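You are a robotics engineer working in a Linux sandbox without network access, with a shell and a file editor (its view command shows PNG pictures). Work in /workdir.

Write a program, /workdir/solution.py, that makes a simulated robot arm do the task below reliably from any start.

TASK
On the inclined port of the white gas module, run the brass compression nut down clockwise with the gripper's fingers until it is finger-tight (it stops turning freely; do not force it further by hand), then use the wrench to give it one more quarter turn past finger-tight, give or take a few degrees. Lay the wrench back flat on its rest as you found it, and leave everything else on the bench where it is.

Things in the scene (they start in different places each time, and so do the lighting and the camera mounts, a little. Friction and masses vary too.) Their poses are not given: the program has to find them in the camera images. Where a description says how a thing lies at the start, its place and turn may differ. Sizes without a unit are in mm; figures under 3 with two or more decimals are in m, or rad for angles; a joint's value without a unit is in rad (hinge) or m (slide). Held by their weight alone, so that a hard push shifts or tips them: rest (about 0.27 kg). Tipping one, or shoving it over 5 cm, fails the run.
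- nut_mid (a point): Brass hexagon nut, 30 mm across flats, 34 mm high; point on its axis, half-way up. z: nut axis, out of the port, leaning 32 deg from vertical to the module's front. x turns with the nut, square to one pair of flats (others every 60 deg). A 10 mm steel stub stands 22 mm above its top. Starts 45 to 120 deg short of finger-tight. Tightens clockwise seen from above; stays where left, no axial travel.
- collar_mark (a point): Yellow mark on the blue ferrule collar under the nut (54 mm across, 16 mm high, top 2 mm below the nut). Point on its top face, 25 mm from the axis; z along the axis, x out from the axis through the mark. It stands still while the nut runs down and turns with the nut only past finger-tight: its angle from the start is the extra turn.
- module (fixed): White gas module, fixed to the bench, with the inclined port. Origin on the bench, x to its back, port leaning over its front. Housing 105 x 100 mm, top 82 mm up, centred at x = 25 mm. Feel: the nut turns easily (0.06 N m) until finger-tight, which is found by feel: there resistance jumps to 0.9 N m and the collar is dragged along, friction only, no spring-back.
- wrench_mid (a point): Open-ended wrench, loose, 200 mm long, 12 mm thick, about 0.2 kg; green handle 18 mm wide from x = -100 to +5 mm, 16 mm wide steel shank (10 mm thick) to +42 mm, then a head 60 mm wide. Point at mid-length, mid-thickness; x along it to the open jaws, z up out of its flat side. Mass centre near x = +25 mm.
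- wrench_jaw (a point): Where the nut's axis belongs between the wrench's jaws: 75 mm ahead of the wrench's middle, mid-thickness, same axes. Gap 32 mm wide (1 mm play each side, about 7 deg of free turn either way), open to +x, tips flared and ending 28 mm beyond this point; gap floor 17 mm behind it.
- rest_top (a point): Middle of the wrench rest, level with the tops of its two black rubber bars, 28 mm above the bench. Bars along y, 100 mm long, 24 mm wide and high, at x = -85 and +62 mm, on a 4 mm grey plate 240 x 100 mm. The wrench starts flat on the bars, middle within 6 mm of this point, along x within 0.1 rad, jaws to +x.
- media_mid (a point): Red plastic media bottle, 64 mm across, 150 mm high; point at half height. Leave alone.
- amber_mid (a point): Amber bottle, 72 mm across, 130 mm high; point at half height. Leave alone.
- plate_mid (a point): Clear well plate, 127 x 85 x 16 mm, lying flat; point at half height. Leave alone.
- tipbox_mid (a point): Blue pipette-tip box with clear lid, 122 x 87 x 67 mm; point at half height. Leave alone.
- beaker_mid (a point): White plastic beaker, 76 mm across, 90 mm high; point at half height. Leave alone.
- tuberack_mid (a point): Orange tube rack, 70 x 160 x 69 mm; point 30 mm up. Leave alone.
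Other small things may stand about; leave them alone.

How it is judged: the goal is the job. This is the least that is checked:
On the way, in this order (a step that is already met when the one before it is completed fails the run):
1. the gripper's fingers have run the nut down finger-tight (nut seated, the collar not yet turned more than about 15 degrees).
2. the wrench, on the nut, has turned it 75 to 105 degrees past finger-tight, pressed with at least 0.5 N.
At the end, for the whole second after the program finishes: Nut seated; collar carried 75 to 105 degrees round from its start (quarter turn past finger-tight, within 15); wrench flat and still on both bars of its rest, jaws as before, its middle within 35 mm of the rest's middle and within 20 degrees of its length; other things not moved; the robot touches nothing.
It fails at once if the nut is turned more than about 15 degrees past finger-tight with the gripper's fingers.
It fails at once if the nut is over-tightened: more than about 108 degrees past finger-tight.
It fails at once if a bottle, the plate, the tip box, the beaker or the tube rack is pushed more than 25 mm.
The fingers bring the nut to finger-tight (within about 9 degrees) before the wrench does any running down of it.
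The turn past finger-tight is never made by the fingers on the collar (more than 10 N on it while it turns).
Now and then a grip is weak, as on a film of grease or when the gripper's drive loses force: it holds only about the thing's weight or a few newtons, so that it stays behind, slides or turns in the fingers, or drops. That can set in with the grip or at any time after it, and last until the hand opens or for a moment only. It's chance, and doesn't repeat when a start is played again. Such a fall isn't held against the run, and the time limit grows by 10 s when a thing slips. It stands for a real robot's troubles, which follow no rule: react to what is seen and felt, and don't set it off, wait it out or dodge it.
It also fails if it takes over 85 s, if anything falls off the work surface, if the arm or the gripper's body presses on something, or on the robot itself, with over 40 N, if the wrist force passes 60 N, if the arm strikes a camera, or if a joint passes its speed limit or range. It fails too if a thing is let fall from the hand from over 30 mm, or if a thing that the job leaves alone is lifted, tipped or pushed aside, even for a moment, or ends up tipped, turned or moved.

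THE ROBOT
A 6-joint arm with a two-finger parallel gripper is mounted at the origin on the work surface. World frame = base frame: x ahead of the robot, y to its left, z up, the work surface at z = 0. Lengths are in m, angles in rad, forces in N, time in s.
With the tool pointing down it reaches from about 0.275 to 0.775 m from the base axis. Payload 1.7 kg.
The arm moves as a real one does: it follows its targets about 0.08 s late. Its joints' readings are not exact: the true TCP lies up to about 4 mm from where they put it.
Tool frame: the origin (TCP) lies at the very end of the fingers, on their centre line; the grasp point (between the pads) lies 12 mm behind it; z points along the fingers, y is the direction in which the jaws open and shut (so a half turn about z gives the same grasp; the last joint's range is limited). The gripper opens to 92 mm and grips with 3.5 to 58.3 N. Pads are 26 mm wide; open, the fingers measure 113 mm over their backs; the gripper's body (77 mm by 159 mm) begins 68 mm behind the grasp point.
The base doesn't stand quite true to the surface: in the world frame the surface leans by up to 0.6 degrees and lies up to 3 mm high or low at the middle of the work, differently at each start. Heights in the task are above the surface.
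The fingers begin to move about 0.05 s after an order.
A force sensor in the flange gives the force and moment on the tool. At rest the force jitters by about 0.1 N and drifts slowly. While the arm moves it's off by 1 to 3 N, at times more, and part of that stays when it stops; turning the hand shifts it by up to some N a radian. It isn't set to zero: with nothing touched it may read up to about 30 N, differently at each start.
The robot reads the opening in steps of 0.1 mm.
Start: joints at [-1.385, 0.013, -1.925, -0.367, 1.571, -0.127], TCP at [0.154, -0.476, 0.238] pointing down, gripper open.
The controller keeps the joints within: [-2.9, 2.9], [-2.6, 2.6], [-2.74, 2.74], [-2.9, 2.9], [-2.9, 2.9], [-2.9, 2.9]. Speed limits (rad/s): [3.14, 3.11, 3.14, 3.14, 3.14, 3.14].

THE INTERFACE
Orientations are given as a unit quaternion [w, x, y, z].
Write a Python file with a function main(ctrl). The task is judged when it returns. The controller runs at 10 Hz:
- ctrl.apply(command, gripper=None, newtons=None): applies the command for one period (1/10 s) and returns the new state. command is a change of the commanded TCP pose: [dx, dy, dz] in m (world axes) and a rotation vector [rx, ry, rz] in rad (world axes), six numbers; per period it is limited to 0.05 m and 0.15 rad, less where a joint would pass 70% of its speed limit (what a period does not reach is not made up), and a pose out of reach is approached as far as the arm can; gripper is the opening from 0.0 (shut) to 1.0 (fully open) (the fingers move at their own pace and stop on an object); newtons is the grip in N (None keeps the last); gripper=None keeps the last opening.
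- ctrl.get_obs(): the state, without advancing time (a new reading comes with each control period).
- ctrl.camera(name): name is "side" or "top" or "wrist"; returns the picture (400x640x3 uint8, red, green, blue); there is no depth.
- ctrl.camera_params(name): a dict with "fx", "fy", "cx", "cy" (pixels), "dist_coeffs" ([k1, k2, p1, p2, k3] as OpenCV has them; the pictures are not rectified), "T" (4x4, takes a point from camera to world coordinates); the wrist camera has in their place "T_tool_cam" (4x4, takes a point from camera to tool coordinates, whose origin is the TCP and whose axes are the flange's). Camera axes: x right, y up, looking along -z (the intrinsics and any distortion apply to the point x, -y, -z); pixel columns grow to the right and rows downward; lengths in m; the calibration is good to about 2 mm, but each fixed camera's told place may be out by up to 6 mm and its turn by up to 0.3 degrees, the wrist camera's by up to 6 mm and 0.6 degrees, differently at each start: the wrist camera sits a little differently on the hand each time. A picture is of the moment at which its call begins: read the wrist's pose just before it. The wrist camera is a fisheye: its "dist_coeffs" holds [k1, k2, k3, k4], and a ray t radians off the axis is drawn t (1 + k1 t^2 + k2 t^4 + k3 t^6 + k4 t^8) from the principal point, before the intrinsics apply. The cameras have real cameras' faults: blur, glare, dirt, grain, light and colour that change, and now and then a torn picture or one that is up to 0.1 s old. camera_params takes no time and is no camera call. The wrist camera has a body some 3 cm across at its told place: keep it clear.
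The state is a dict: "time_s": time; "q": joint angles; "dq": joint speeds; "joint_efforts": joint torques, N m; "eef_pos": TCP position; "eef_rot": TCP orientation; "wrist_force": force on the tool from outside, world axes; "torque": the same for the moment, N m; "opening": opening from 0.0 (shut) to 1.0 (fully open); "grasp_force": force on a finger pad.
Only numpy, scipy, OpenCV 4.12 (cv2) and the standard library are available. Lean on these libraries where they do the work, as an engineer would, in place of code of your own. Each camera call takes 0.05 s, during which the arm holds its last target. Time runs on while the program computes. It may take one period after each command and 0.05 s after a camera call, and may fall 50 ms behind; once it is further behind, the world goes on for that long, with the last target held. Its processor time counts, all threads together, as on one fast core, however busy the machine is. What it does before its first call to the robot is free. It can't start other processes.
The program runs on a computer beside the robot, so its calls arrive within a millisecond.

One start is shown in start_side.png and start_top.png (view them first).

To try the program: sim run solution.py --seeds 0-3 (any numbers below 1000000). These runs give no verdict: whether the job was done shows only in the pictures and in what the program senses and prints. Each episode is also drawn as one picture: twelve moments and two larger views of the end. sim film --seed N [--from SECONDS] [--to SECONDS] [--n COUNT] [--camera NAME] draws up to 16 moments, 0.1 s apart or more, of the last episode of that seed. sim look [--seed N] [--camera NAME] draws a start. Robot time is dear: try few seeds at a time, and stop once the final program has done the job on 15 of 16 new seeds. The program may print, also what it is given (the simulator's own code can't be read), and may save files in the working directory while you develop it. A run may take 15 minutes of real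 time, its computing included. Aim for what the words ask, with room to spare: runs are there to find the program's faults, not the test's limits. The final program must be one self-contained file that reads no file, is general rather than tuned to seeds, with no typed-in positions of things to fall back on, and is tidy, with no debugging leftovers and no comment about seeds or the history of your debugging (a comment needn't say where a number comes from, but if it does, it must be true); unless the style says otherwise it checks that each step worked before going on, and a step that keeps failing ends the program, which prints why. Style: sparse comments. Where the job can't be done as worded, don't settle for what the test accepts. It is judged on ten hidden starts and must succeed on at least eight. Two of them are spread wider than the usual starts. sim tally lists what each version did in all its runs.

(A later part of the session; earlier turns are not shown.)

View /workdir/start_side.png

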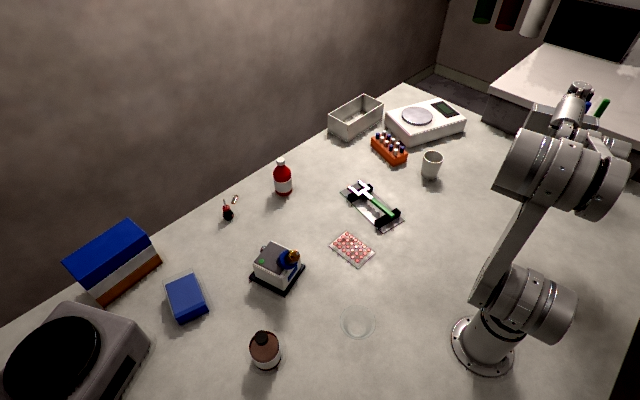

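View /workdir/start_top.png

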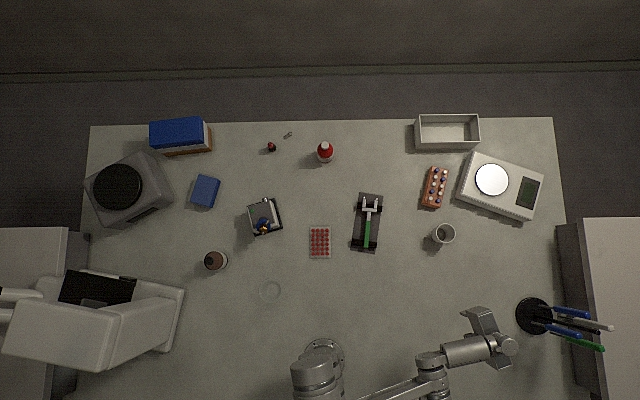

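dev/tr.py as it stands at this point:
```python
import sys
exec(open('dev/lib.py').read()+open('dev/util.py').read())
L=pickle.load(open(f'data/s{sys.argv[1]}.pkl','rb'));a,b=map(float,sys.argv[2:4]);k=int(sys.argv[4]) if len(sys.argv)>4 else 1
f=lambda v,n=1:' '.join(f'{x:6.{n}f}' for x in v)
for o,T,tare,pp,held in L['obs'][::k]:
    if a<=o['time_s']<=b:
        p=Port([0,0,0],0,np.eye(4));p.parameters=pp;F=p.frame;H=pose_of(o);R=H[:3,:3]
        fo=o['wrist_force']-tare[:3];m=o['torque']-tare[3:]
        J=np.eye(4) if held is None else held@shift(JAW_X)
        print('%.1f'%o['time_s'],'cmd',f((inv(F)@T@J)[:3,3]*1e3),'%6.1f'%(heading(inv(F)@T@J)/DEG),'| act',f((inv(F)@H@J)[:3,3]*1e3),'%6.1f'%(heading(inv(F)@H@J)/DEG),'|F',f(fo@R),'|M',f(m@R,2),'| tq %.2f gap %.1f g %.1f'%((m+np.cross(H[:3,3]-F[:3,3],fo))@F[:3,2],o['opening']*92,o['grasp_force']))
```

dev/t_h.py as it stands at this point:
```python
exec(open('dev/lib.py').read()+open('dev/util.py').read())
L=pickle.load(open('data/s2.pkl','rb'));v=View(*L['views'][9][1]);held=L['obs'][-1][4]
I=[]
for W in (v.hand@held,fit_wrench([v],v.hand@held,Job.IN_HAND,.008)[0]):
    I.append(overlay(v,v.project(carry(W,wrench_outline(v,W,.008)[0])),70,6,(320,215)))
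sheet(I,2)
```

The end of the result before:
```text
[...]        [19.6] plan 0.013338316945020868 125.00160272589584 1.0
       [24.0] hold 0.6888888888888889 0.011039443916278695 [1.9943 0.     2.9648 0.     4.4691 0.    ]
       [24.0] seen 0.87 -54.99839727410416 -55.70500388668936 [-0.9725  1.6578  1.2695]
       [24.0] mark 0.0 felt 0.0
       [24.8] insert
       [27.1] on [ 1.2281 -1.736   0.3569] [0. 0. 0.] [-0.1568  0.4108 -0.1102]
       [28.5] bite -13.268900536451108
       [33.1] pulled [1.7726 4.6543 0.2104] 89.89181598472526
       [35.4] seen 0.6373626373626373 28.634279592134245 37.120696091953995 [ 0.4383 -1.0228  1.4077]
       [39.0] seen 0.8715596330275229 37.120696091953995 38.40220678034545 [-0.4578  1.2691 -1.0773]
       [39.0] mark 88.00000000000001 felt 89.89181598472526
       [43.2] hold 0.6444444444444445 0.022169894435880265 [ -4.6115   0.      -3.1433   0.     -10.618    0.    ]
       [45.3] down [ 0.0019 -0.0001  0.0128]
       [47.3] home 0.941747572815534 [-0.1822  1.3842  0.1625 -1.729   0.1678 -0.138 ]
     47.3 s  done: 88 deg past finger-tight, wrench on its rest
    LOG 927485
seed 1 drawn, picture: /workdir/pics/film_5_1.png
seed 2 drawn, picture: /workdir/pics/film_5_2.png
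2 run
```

```bash
cd /workdir; python3 dev/tr.py 1 7 8.2;python3 dev/tr.py 1 16.5 18.2;  python3 dev/tr.py 1 23.5 34.7 2; echo; python3 dev/tr.py 2 25 35.5 3
cat > dev/t_h.py <<'E'
import sys
exec(open('dev/lib.py').read()+open('dev/util.py').read())
I=[]
for s in sys.argv[1:]:
  L=pickle.load(open(f'data/s{s}.pkl','rb'));h0=None
  for n,a in L['views']:
    held=L['obs'][n-1][4]
    if held is None: h0=None
    if len(a)<4 or held is None: continue
    if h0 is None: h0=held
    v=View(*a);W=v.hand@h0
    im=overlay(v,v.project(carry(W,wrench_outline(v,W,.008)[0])),60,4,(320,220));cv2.putText(im,'%s %.1f'%(s,L['obs'][n-1][0]['time_s']),(5,20),0,.6,(0,255,255));I.append(im)
sheet(I[:12],4)
E
python3 dev/t_h.py 1 2
```

View /workdir/data/m.png

```text
7.0 cmd   -0.0    0.0   -6.0   73.6 | act    0.9   -0.8   -4.8   73.6 |F    6.5   -8.4   -0.2 |M   0.38  -0.04  -0.16 | tq 0.16 gap 40.9 g 0.0
7.2 cmd   -0.0    0.0   -6.0   73.6 | act    1.0   -0.7   -4.8   73.7 |F    6.7   -8.6   -0.8 |M   0.39  -0.03  -0.15 | tq 0.15 gap 40.1 g 0.0
7.2 cmd   -0.0    0.0   -6.0   73.6 | act    1.0   -0.7   -4.8   73.7 |F    6.5   -8.9   -0.9 |M   0.38  -0.03  -0.16 | tq 0.17 gap 40.0 g 0.0
7.3 cmd   -0.0    0.0   -6.0   73.6 | act    0.8   -0.6   -5.1   73.6 |F   -0.4   -0.3   -0.4 |M   0.00   0.01  -0.01 | tq 0.01 gap 34.3 g 0.0
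7.5 cmd   -0.0    0.0   -6.0   73.6 | act    0.4   -0.6   -5.2   73.6 |F    2.7   -6.6   -9.0 |M   1.30   0.58  -0.01 | tq 0.01 gap 30.2 g 14.0
7.5 cmd   -0.0    0.0   -6.0   73.6 | act    0.3   -0.6   -5.2   73.6 |F    2.7   -6.8   -9.1 |M   1.30   0.59  -0.01 | tq 0.01 gap 30.2 g 14.0
7.7 cmd   -0.3    0.2   -5.5   72.6 | act    0.3   -0.5   -5.2   73.3 |F    1.3   -4.9   -9.0 |M   0.98   0.38  -0.06 | tq 0.06 gap 30.2 g 14.0
7.8 cmd   -0.5    0.4   -5.1   70.1 | act    0.3   -0.5   -5.1   71.8 |F   -0.5   -1.1   -8.9 |M   0.30   0.03  -0.06 | tq 0.06 gap 30.2 g 14.0
7.8 cmd   -0.6    0.3   -4.7   67.6 | act    0.2   -0.4   -5.1   69.5 |F    0.2   -0.4   -7.7 |M  -0.08  -0.16  -0.07 | tq 0.07 gap 30.2 g 14.0
8.0 cmd   -0.6    0.4   -4.4   65.1 | act    0.2   -0.3   -5.0   67.0 |F   -2.9    4.1    2.4 |M  -0.56  -0.66  -0.06 | tq 0.06 gap 30.2 g 13.9
8.1 cmd   -0.5    0.2   -4.4   62.6 | act    0.2   -0.3   -4.9   64.5 |F   -3.2    3.1    4.0 |M  -0.77  -0.85  -0.07 | tq 0.07 gap 30.0 g 14.0
8.2 cmd   -0.4    0.0   -4.6   60.1 | act    0.2   -0.3   -4.9   62.0 |F   -3.3    5.2    4.0 |M  -0.84  -0.85  -0.06 | tq 0.06 gap 30.0 g 14.0
16.5 cmd  153.6  397.5 -204.9  -32.2 | act  155.6  397.0 -203.4  -32.1 |F   -0.5   -0.6    0.1 |M  -0.00  -0.01  -0.00 | tq 0.19 gap 36.0 g 0.0
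16.6 cmd  152.5  397.7 -205.7  -32.2 | act  154.2  397.3 -204.2  -32.1 |F   -0.0   -1.2   -0.5 |M   0.00  -0.01   0.00 | tq -0.15 gap 36.0 g 0.0
16.7 cmd  151.3  397.9 -206.6  -32.2 | act  153.3  397.5 -204.9  -32.1 |F   -0.6   -0.8   -0.4 |M  -0.00  -0.01   0.01 | tq 0.02 gap 36.0 g 0.0
16.8 cmd  150.2  398.1 -207.4  -32.2 | act  152.3  397.8 -205.6  -32.1 |F   -0.4   -0.6    0.0 |M  -0.01  -0.01   0.01 | tq 0.12 gap 36.0 g 0.0
16.9 cmd  149.0  398.3 -208.3  -32.2 | act  151.3  398.0 -206.2  -32.1 |F    0.2   -0.5   -0.4 |M  -0.01  -0.01  -0.00 | tq -0.18 gap 36.0 g 0.0
17.0 cmd  147.8  398.6 -209.1  -32.2 | act  150.4  398.2 -206.9  -32.1 |F   -0.1   -0.3   -0.4 |M  -0.00  -0.00   0.01 | tq -0.09 gap 36.0 g 0.0
17.1 cmd  146.7  398.8 -209.9  -32.2 | act  149.2  398.4 -207.8  -32.1 |F    0.1   -0.8   -0.2 |M   0.00  -0.00  -0.00 | tq -0.09 gap 36.0 g 0.0
17.2 cmd  145.5  399.0 -210.8  -32.2 | act  147.4  398.6 -209.1  -32.1 |F    0.0   -1.2    0.1 |M  -0.00  -0.01  -0.00 | tq 0.05 gap 36.0 g 0.0
17.3 cmd  144.4  399.2 -211.6  -32.2 | act  145.7  398.8 -210.3  -32.2 |F    0.7   -0.4    0.1 |M  -0.01   0.00  -0.01 | tq -0.13 gap 36.0 g 0.0
17.4 cmd  143.2  399.4 -212.5  -32.2 | act  144.4  399.0 -211.3  -32.2 |F    0.2   -0.6    0.0 |M   0.00   0.00   0.00 | tq -0.04 gap 36.0 g 0.0
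17.5 cmd  142.0  399.6 -213.3  -32.2 | act  143.2  399.2 -212.2  -32.2 |F    0.6   -0.6   -0.3 |M   0.00   0.00   0.01 | tq -0.25 gap 36.0 g 0.0
17.6 cmd  140.9  399.8 -214.1  -32.2 | act  142.0  399.4 -213.1  -32.2 |F   -0.1   -1.1    0.1 |M  -0.00  -0.00  -0.01 | tq 0.07 gap 36.0 g 0.0
17.7 cmd  139.7  400.0 -215.0  -32.2 | act  140.8  399.6 -213.9  -32.2 |F    0.3   -1.6    0.0 |M   0.01  -0.00  -0.02 | tq -0.05 gap 36.0 g 0.0
17.8 cmd  139.7  400.0 -215.0  -32.2 | act  139.7  399.8 -214.6  -32.2 |F   -0.0   -1.3   -0.1 |M  -0.00   0.01  -0.01 | tq -0.00 gap 36.0 g 0.0
17.9 cmd  139.7  400.0 -215.0  -32.2 | act  139.6  399.8 -214.7  -32.2 |F    0.2   -1.5   -0.8 |M  -0.00   0.01  -0.01 | tq -0.31 gap 36.0 g 0.0
18.0 cmd  139.7  400.0 -215.0  -32.2 | act  139.6  399.8 -214.7  -32.2 |F   -0.2   -1.4   -0.7 |M   0.00   0.00  -0.01 | tq -0.18 gap 30.2 g 0.0
18.1 cmd  139.7  400.0 -215.0  -32.2 | act  139.6  399.8 -214.7  -32.2 |F    0.4   -0.9   -0.3 |M  -0.08   0.03   0.00 | tq -0.14 gap 15.6 g 58.0
23.5 cmd  -29.4   32.8    0.0  -48.1 | act  -29.8   32.7    0.2  -48.2 |F    0.5    3.5   -2.5 |M  -0.49  -0.12   0.15 | tq 0.45 gap 15.6 g 58.0
23.7 cmd  -29.4   32.8    0.0  -48.1 | act  -28.6   32.0    0.4  -48.2 |F   -0.2    3.5   -2.5 |M  -0.51  -0.15   0.16 | tq 0.44 gap 15.6 g 58.0
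23.9 cmd  -26.7   29.8    0.0  -48.1 | act  -28.1   31.4    0.5  -48.2 |F   -0.2    0.6    0.2 |M  -0.01  -0.03  -0.01 | tq 0.08 gap 15.6 g 58.0
24.1 cmd  -24.0   26.8   -0.0  -48.1 | act  -23.4   27.3    1.7  -48.0 |F   -0.2    0.2   -0.1 |M   0.00  -0.00  -0.01 | tq 0.02 gap 15.6 g 58.0
24.3 cmd  -21.4   23.8    0.0  -48.1 | act  -21.7   24.9    0.7  -48.1 |F    0.1    0.5   -0.5 |M  -0.00  -0.01   0.01 | tq 0.04 gap 15.6 g 58.0
24.5 cmd  -18.7   20.8    0.0  -48.1 | act  -19.1   22.0    0.5  -48.0 |F    0.3   -0.4    0.8 |M   0.00  -0.01  -0.01 | tq -0.03 gap 15.6 g 58.0
24.7 cmd  -16.0   17.9    0.0  -48.1 | act  -16.5   19.3    0.3  -48.0 |F   -1.0   -0.1    0.1 |M  -0.07  -0.05   0.03 | tq 0.00 gap 15.6 g 58.0
24.9 cmd  -13.4   14.9    0.0  -48.1 | act  -13.9   16.5    0.2  -48.0 |F   -1.0    0.8    0.5 |M  -0.17  -0.12   0.07 | tq 0.09 gap 15.6 g 58.0
25.1 cmd  -10.7   11.9    0.0  -48.1 | act  -11.1   13.1    0.4  -48.0 |F    0.3   -0.4   -0.4 |M  -0.03  -0.02   0.00 | tq -0.02 gap 15.6 g 58.0
25.3 cmd   -8.0    8.9    0.0  -48.1 | act   -8.4    9.8    0.6  -48.1 |F   -0.1   -0.5   -0.3 |M   0.00  -0.01  -0.00 | tq -0.03 gap 15.6 g 58.0
25.5 cmd   -5.3    6.0   -0.0  -48.1 | act   -6.0    6.7    0.5  -48.1 |F   -0.4    0.2    0.8 |M   0.00  -0.02  -0.00 | tq 0.02 gap 15.6 g 58.0
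25.7 cmd   -2.7    3.0   -0.0  -48.1 | act   -3.3    3.7    0.5  -48.1 |F    0.4   -0.2    0.4 |M   0.00  -0.01  -0.02 | tq 0.00 gap 15.6 g 58.0
25.9 cmd   -1.3    1.5    0.0  -48.1 | act   -1.8    1.8    0.1  -48.2 |F   -5.7   -1.1   -0.1 |M   0.14  -0.88  -0.03 | tq -0.11 gap 15.6 g 58.0
26.1 cmd   -1.4    1.7    0.1  -49.1 | act   -1.8    1.7    0.0  -48.4 |F   -5.6    0.7    0.8 |M  -0.04  -0.90   0.02 | tq 0.04 gap 15.6 g 58.0
26.3 cmd   -1.6    1.9    0.2  -51.1 | act   -2.1    1.6   -0.1  -50.4 |F   -3.1    1.4    0.3 |M  -0.28  -0.66   0.04 | tq 0.18 gap 15.6 g 58.0
26.5 cmd   -1.7    2.0    0.3  -53.1 | act   -2.0    1.6   -0.1  -52.4 |F   -1.5    2.6    1.3 |M  -0.30  -0.43   0.06 | tq 0.24 gap 15.6 g 58.0
26.7 cmd   -1.9    2.1    0.2  -55.1 | act   -1.6    1.6    0.4  -54.4 |F   -3.1    3.5    2.5 |M  -0.41  -0.57   0.09 | tq 0.32 gap 15.6 g 58.0
26.9 cmd   -2.2    2.2    0.1  -57.1 | act   -1.7    1.6    0.7  -56.4 |F   -1.3    4.2    2.2 |M  -0.54  -0.34   0.09 | tq 0.42 gap 15.6 g 58.0
27.1 cmd   -2.4    2.2    0.1  -59.1 | act   -1.8    1.6    0.8  -58.4 |F    0.2    5.2    0.9 |M  -0.70  -0.16  -0.05 | tq 0.68 gap 15.6 g 58.0
27.3 cmd   -2.5    2.1   -0.0  -61.1 | act   -1.9    1.5    1.0  -60.4 |F    1.4    6.0    1.3 |M  -0.94   0.03  -0.18 | tq 0.96 gap 15.6 g 58.0
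27.5 cmd   -2.6    2.0   -0.2  -63.1 | act   -1.9    1.5    1.1  -62.3 |F    2.9    7.4    1.5 |M  -1.22   0.22  -0.32 | tq 1.31 gap 15.6 g 58.1
27.7 cmd   -2.7    1.8   -0.4  -66.1 | act   -2.0    1.4    1.1  -64.7 |F    3.1    8.5    1.3 |M  -1.54   0.38  -0.48 | tq 1.66 gap 15.6 g 58.1
27.9 cmd   -2.7    1.6   -0.4  -70.1 | act   -2.0    1.2    0.6  -68.7 |F   -0.1    9.0   -2.6 |M  -1.45  -0.07  -0.51 | tq 1.67 gap 15.6 g 58.2
28.1 cmd   -2.7    1.5   -0.3  -74.1 | act   -2.0    1.2    0.7  -72.7 |F    1.4    7.8   -1.8 |M  -1.41   0.07  -0.53 | tq 1.60 gap 15.6 g 58.2
28.3 cmd   -2.7    1.4   -0.2  -78.1 | act   -2.1    1.2    0.6  -76.7 |F    1.3    8.5   -3.3 |M  -1.37  -0.06  -0.53 | tq 1.62 gap 15.6 g 58.2
28.5 cmd   -2.8    1.2   -0.0  -82.1 | act   -2.1    1.2    0.7  -80.7 |F    1.6    7.6   -2.9 |M  -1.31  -0.03  -0.55 | tq 1.56 gap 15.6 g 58.2
28.7 cmd   -2.8    1.0    0.1  -86.1 | act   -2.1    1.1    0.7  -84.7 |F    1.7    8.4   -2.1 |M  -1.26  -0.01  -0.56 | tq 1.60 gap 15.6 g 58.2
28.9 cmd   -2.9    0.8    0.1  -90.1 | act   -2.2    1.1    0.7  -88.7 |F    2.2    8.9   -1.8 |M  -1.23  -0.05  -0.57 | tq 1.62 gap 15.6 g 58.2
29.1 cmd   -3.0    0.6    0.1  -94.1 | act   -2.2    1.1    0.7  -92.7 |F    2.3    8.1   -0.8 |M  -1.21  -0.12  -0.58 | tq 1.57 gap 15.6 g 58.2
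29.3 cmd   -3.1    0.5    0.2  -98.1 | act   -2.2    1.1    0.7  -96.7 |F    2.3    9.4   -2.6 |M  -1.20  -0.15  -0.56 | tq 1.63 gap 15.6 g 58.2
29.5 cmd   -3.3    0.3    0.2 -102.1 | act   -2.2    1.0    0.8 -100.7 |F    2.5    8.3   -0.7 |M  -1.12  -0.21  -0.60 | tq 1.55 gap 15.6 g 58.3
29.7 cmd   -3.5    0.1    0.2 -106.1 | act   -2.2    1.0    0.7 -104.7 |F    2.4    8.5   -1.8 |M  -1.13  -0.28  -0.58 | tq 1.56 gap 15.6 g 58.3
29.9 cmd   -3.7   -0.0    0.2 -110.1 | act   -2.2    1.0    0.8 -108.7 |F    2.9    8.6   -2.1 |M  -1.12  -0.35  -0.60 | tq 1.57 gap 15.6 g 58.3
30.1 cmd   -3.9   -0.2    0.2 -114.1 | act   -2.2    1.0    0.8 -112.6 |F    2.1    8.9   -1.0 |M  -1.09  -0.42  -0.59 | tq 1.57 gap 15.6 g 58.3
30.3 cmd   -4.1   -0.3    0.2 -118.1 | act   -2.2    0.9    0.8 -116.6 |F    2.7    8.7   -0.3 |M  -1.07  -0.43  -0.58 | tq 1.54 gap 15.6 g 58.3
30.5 cmd   -4.2   -0.4    0.1 -122.1 | act   -2.2    0.9    0.8 -120.6 |F    3.2    8.4   -0.8 |M  -1.08  -0.50  -0.59 | tq 1.53 gap 15.6 g 58.3
30.7 cmd   -4.4   -0.5    0.0 -126.1 | act   -2.2    0.8    0.8 -124.6 |F    2.5    8.9   -0.7 |M  -1.08  -0.52  -0.58 | tq 1.55 gap 15.6 g 58.3
30.9 cmd   -4.7   -0.7   -0.0 -130.1 | act   -2.2    0.8    0.9 -128.5 |F    4.2    7.5    0.4 |M  -1.04  -0.56  -0.59 | tq 1.46 gap 15.6 g 58.3
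31.1 cmd   -5.0   -0.9   -0.2 -134.1 | act   -2.4    0.9    0.9 -132.5 |F    3.6    5.2    0.3 |M  -0.54  -0.57  -0.74 | tq 1.22 gap 15.6 g 58.4
31.3 cmd   -5.0   -1.1   -0.3 -138.1 | act   -2.5    1.0    1.0 -136.5 |F    3.7    4.1    0.3 |M  -0.28  -0.69  -0.81 | tq 1.10 gap 15.6 g 58.5
31.5 cmd   -5.0   -1.3   -0.3 -142.1 | act   -2.4    0.9    0.9 -140.4 |F    2.9    4.8    0.2 |M  -0.40  -0.82  -0.76 | tq 1.15 gap 15.6 g 58.5
31.7 cmd   -5.0   -1.5   -0.4 -146.1 | act   -2.3    0.9    0.9 -144.4 |F    3.9    4.6   -1.1 |M  -0.43  -0.70  -0.76 | tq 1.15 gap 15.6 g 58.5
31.9 cmd   -5.1   -1.7   -0.4 -150.1 | act   -2.2    0.8    0.9 -148.4 |F    4.0    4.4    1.0 |M  -0.47  -0.81  -0.75 | tq 1.15 gap 15.6 g 58.5
32.1 cmd   -5.2   -1.9   -0.6 -153.7 | act   -2.2    0.6    0.9 -152.2 |F    2.0    5.3    1.5 |M  -0.65  -1.34  -0.69 | tq 1.23 gap 15.6 g 58.4
32.3 cmd   -5.2   -1.9   -0.6 -155.1 | act   -2.3    0.5    0.9 -154.3 |F   -0.1    6.4    0.9 |M  -0.82  -1.59  -0.62 | tq 1.30 gap 15.6 g 58.3
32.5 cmd   -5.4   -1.4   -0.7 -153.4 | act   -2.3    0.2    0.6 -154.2 |F   -5.0    7.2   -1.2 |M  -0.92  -2.32  -0.33 | tq 1.14 gap 15.6 g 58.1
32.7 cmd   -5.3   -0.7   -0.3 -150.0 | act   -2.1    0.1    0.6 -151.0 |F   -2.7    0.6   -1.6 |M   0.46  -1.80  -0.01 | tq -0.17 gap 15.6 g 58.0
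32.9 cmd   -4.6   -0.2    0.2 -148.3 | act   -2.1    0.3    1.2 -148.4 |F    6.0   -1.5    3.2 |M   0.76  -0.46  -0.11 | tq -0.33 gap 15.6 g 58.0
33.1 cmd   -1.8    1.4    1.3 -148.3 | act   -2.1    0.3    1.4 -148.4 |F    7.0   -0.2    4.8 |M   0.64  -0.50  -0.16 | tq -0.16 gap 15.6 g 58.1
33.3 cmd    1.9    3.7    2.8 -148.3 | act   -1.6    0.8    1.8 -148.8 |F   20.5   -1.1    2.1 |M   0.71   1.92  -0.17 | tq -0.20 gap 15.6 g 58.0
33.5 cmd    5.2    5.6    4.4 -148.3 | act   -1.1    1.3    2.2 -149.1 |F   33.6   -0.1   -2.2 |M   0.70   4.25  -0.18 | tq -0.08 gap 15.6 g 58.0
33.7 cmd    8.2    7.6    6.3 -148.3 | act    3.1    3.8    4.5 -149.1 |F   21.2    2.7   -6.4 |M   0.04   2.44  -0.14 | tq 0.34 gap 15.6 g 58.0
33.9 cmd   12.5   10.6    9.3 -148.3 | act    6.3    5.9    7.1 -149.1 |F   29.2    1.3   -5.4 |M   0.29   3.45  -0.10 | tq 0.12 gap 15.6 g 57.9
34.1 cmd   17.1   13.6   12.3 -148.3 | act   12.6   10.1   10.7 -149.0 |F   11.0    5.0   -5.5 |M  -0.17   0.51   0.11 | tq 0.39 gap 15.6 g 57.9
34.3 cmd   23.8   18.4   16.7 -148.3 | act   21.3   15.7   15.8 -148.5 |F   11.5    4.9   -6.7 |M  -0.32   0.55   0.17 | tq 0.44 gap 15.6 g 57.9
34.5 cmd   27.3   20.8   19.1 -148.3 | act   28.2   20.6   20.2 -148.3 |F   10.1    4.7   -5.3 |M  -0.32   0.48   0.17 | tq 0.47 gap 15.6 g 57.9

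25.2 cmd   20.3  -29.7    0.0  124.3 | act   21.8  -31.1    0.7  124.3 |F    0.7    0.7    0.7 |M   0.01  -0.02  -0.01 | tq 0.08 gap 15.6 g 58.0
25.5 cmd   16.9  -24.8   -0.0  124.3 | act   18.1  -26.1    0.5  124.3 |F    0.9   -0.5   -0.9 |M  -0.02  -0.03  -0.01 | tq -0.03 gap 15.6 g 58.0
25.8 cmd   13.5  -19.8    0.0  124.3 | act   14.7  -21.2    0.5  124.3 |F    0.1    0.7    0.1 |M   0.01  -0.02  -0.01 | tq 0.07 gap 15.6 g 58.0
26.1 cmd   10.1  -14.9    0.0  124.3 | act   11.3  -16.2    0.4  124.3 |F    0.2    0.4   -0.1 |M   0.01  -0.02  -0.01 | tq 0.04 gap 15.6 g 58.0
26.4 cmd    6.8   -9.9   -0.0  124.3 | act    7.9  -11.3    0.4  124.3 |F    0.6   -0.5    0.3 |M  -0.00  -0.03  -0.00 | tq -0.03 gap 15.6 g 58.0
26.7 cmd    3.4   -5.0   -0.0  124.3 | act    4.5   -6.3    0.4  124.3 |F   -0.2    0.2   -0.2 |M  -0.02  -0.02  -0.00 | tq 0.01 gap 15.6 g 58.0
27.0 cmd    1.1   -1.7   -0.0  124.3 | act    1.3   -1.8    0.4  124.3 |F    0.6   -0.1    0.0 |M  -0.01  -0.01  -0.02 | tq 0.01 gap 15.6 g 58.0
27.3 cmd    1.1   -1.7    0.0  122.3 | act    1.2   -1.3    0.5  123.0 |F    0.8    0.2   -0.0 |M  -0.01  -0.03   0.00 | tq 0.01 gap 15.6 g 58.0
27.6 cmd    1.0   -1.7    0.0  119.3 | act    0.8   -0.6    0.7  120.1 |F    0.4    0.4    0.8 |M  -0.00  -0.01   0.00 | tq 0.02 gap 15.6 g 58.0
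27.9 cmd    0.9   -1.8    0.0  116.3 | act    1.1   -1.6    0.5  117.0 |F    1.1    0.0   -0.4 |M   0.03   0.01  -0.02 | tq 0.01 gap 15.6 g 58.0
28.2 cmd    0.8   -1.8    0.0  113.3 | act    1.3   -2.0    0.6  114.0 |F    2.0    1.5    0.1 |M  -0.17   0.06  -0.23 | tq 0.33 gap 15.6 g 58.0
28.5 cmd    0.7   -1.9   -0.0  110.3 | act    1.3   -1.8    0.7  111.0 |F    3.4    3.9    1.5 |M  -0.55   0.34  -0.47 | tq 0.74 gap 15.7 g 58.1
28.8 cmd    0.4   -1.7   -0.1  104.3 | act    1.3   -1.4    0.7  105.8 |F    3.6    4.9    0.5 |M  -0.82   0.30  -0.68 | tq 1.03 gap 15.7 g 58.2
29.1 cmd    0.0   -1.4   -0.3   98.3 | act    1.3   -1.5    0.6   99.7 |F    3.4    5.2    1.5 |M  -0.82   0.43  -0.67 | tq 1.04 gap 15.7 g 58.2
29.4 cmd   -0.3   -0.9   -0.3   92.3 | act    1.3   -1.9    0.4   93.6 |F    8.1    5.1   -1.4 |M  -0.69   1.24  -0.70 | tq 1.06 gap 15.7 g 58.2
29.7 cmd   -0.8    0.3   -0.2   86.3 | act    1.3   -2.0    0.3   87.5 |F    5.9    3.1   -2.5 |M  -0.54   0.87  -0.74 | tq 0.97 gap 15.7 g 58.3
30.0 cmd   -1.2    0.9   -0.0   80.3 | act    1.1   -1.9    0.4   81.4 |F    3.7    3.8   -1.8 |M  -0.69   0.50  -0.67 | tq 0.95 gap 15.7 g 58.2
30.3 cmd   -1.5    1.5    0.0   74.3 | act    1.0   -1.9    0.4   75.4 |F    3.3    4.3   -1.4 |M  -0.78   0.27  -0.64 | tq 0.95 gap 15.7 g 58.2
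30.6 cmd   -1.7    1.8    0.1   68.3 | act    0.9   -1.9    0.4   69.4 |F    3.5    4.5    0.1 |M  -0.81   0.22  -0.62 | tq 0.95 gap 15.7 g 58.2
30.9 cmd   -1.8    2.2    0.1   62.3 | act    0.8   -1.8    0.4   63.4 |F    3.4    4.7   -1.4 |M  -0.84   0.19  -0.60 | tq 0.94 gap 15.7 g 58.2
31.2 cmd   -1.9    2.6    0.1   56.3 | act    0.7   -1.8    0.3   57.4 |F    3.0    4.9   -0.5 |M  -0.88   0.12  -0.58 | tq 0.93 gap 15.7 g 58.2
31.5 cmd   -1.9    2.9    0.2   50.3 | act    0.6   -1.7    0.3   51.4 |F    2.4    5.0   -1.2 |M  -0.97  -0.02  -0.55 | tq 0.91 gap 15.7 g 58.2
31.8 cmd   -1.9    3.1    0.2   44.3 | act    0.6   -1.7    0.3   45.3 |F    2.6    5.4   -0.3 |M  -1.05   0.00  -0.52 | tq 0.91 gap 15.7 g 58.2
32.1 cmd   -2.0    3.3    0.2   38.3 | act    0.5   -1.6    0.3   39.3 |F    2.9    5.2   -0.5 |M  -1.11  -0.03  -0.50 | tq 0.88 gap 15.7 g 58.2
32.4 cmd   -1.9    3.6    0.3   32.3 | act    0.5   -1.6    0.4   33.3 |F    3.2    5.3    0.2 |M  -1.13  -0.22  -0.50 | tq 0.89 gap 15.7 g 58.1
32.7 cmd   -1.9    3.8    0.2   26.3 | act    0.4   -1.5    0.6   27.3 |F    2.9    5.2    1.6 |M  -1.19  -0.16  -0.47 | tq 0.86 gap 15.7 g 58.1
33.0 cmd   -1.5    4.1   -0.1   21.6 | act    0.2   -1.5    0.6   22.0 |F    6.9    5.4    2.1 |M  -1.30   0.60  -0.42 | tq 0.84 gap 15.7 g 58.1
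33.3 cmd   -0.6    3.8   -0.2   22.6 | act    0.1   -1.2    0.2   21.2 |F    4.1    9.5   -1.6 |M  -1.95   0.22  -0.07 | tq 0.75 gap 15.7 g 58.0
33.6 cmd    0.6    2.7    0.3   27.1 | act    0.0   -0.7   -0.2   25.6 |F    0.1    6.1   -6.2 |M  -1.47  -0.25   0.60 | tq -0.14 gap 15.7 g 58.1
33.9 cmd    1.0    2.1    5.1   27.1 | act   -0.0   -0.8    1.7   26.8 |F    8.3    3.8   12.7 |M  -0.83   0.36   0.37 | tq -0.08 gap 15.7 g 58.0
34.2 cmd    2.4    2.3   11.0   27.1 | act    0.9   -0.9    6.6   26.8 |F    9.6   -0.8   13.8 |M   0.07   0.60   0.04 | tq -0.08 gap 15.6 g 58.0
34.5 cmd    3.5    3.3   19.3   27.1 | act    2.2   -0.5   14.0   26.8 |F   10.4   -1.8   14.9 |M   0.28   0.64  -0.03 | tq -0.08 gap 15.7 g 58.0
34.8 cmd    4.5    4.2   29.4   27.1 | act    3.3    0.2   23.7   26.8 |F   10.1   -1.0   14.3 |M   0.10   0.68  -0.02 | tq -0.02 gap 15.7 g 58.0
35.1 cmd    5.7    4.9   41.2   27.1 | act    4.3    0.8   34.9   26.8 |F    9.6   -0.9   16.1 |M   0.05   0.64  -0.02 | tq -0.02 gap 15.7 g 58.0
35.4 cmd    6.1    5.2   45.3   27.1 | act    4.6    1.0   42.9   26.8 |F    4.3   -0.9   11.1 |M   0.04  -0.47  -0.00 | tq -0.04 gap 15.7 g 58.0
```

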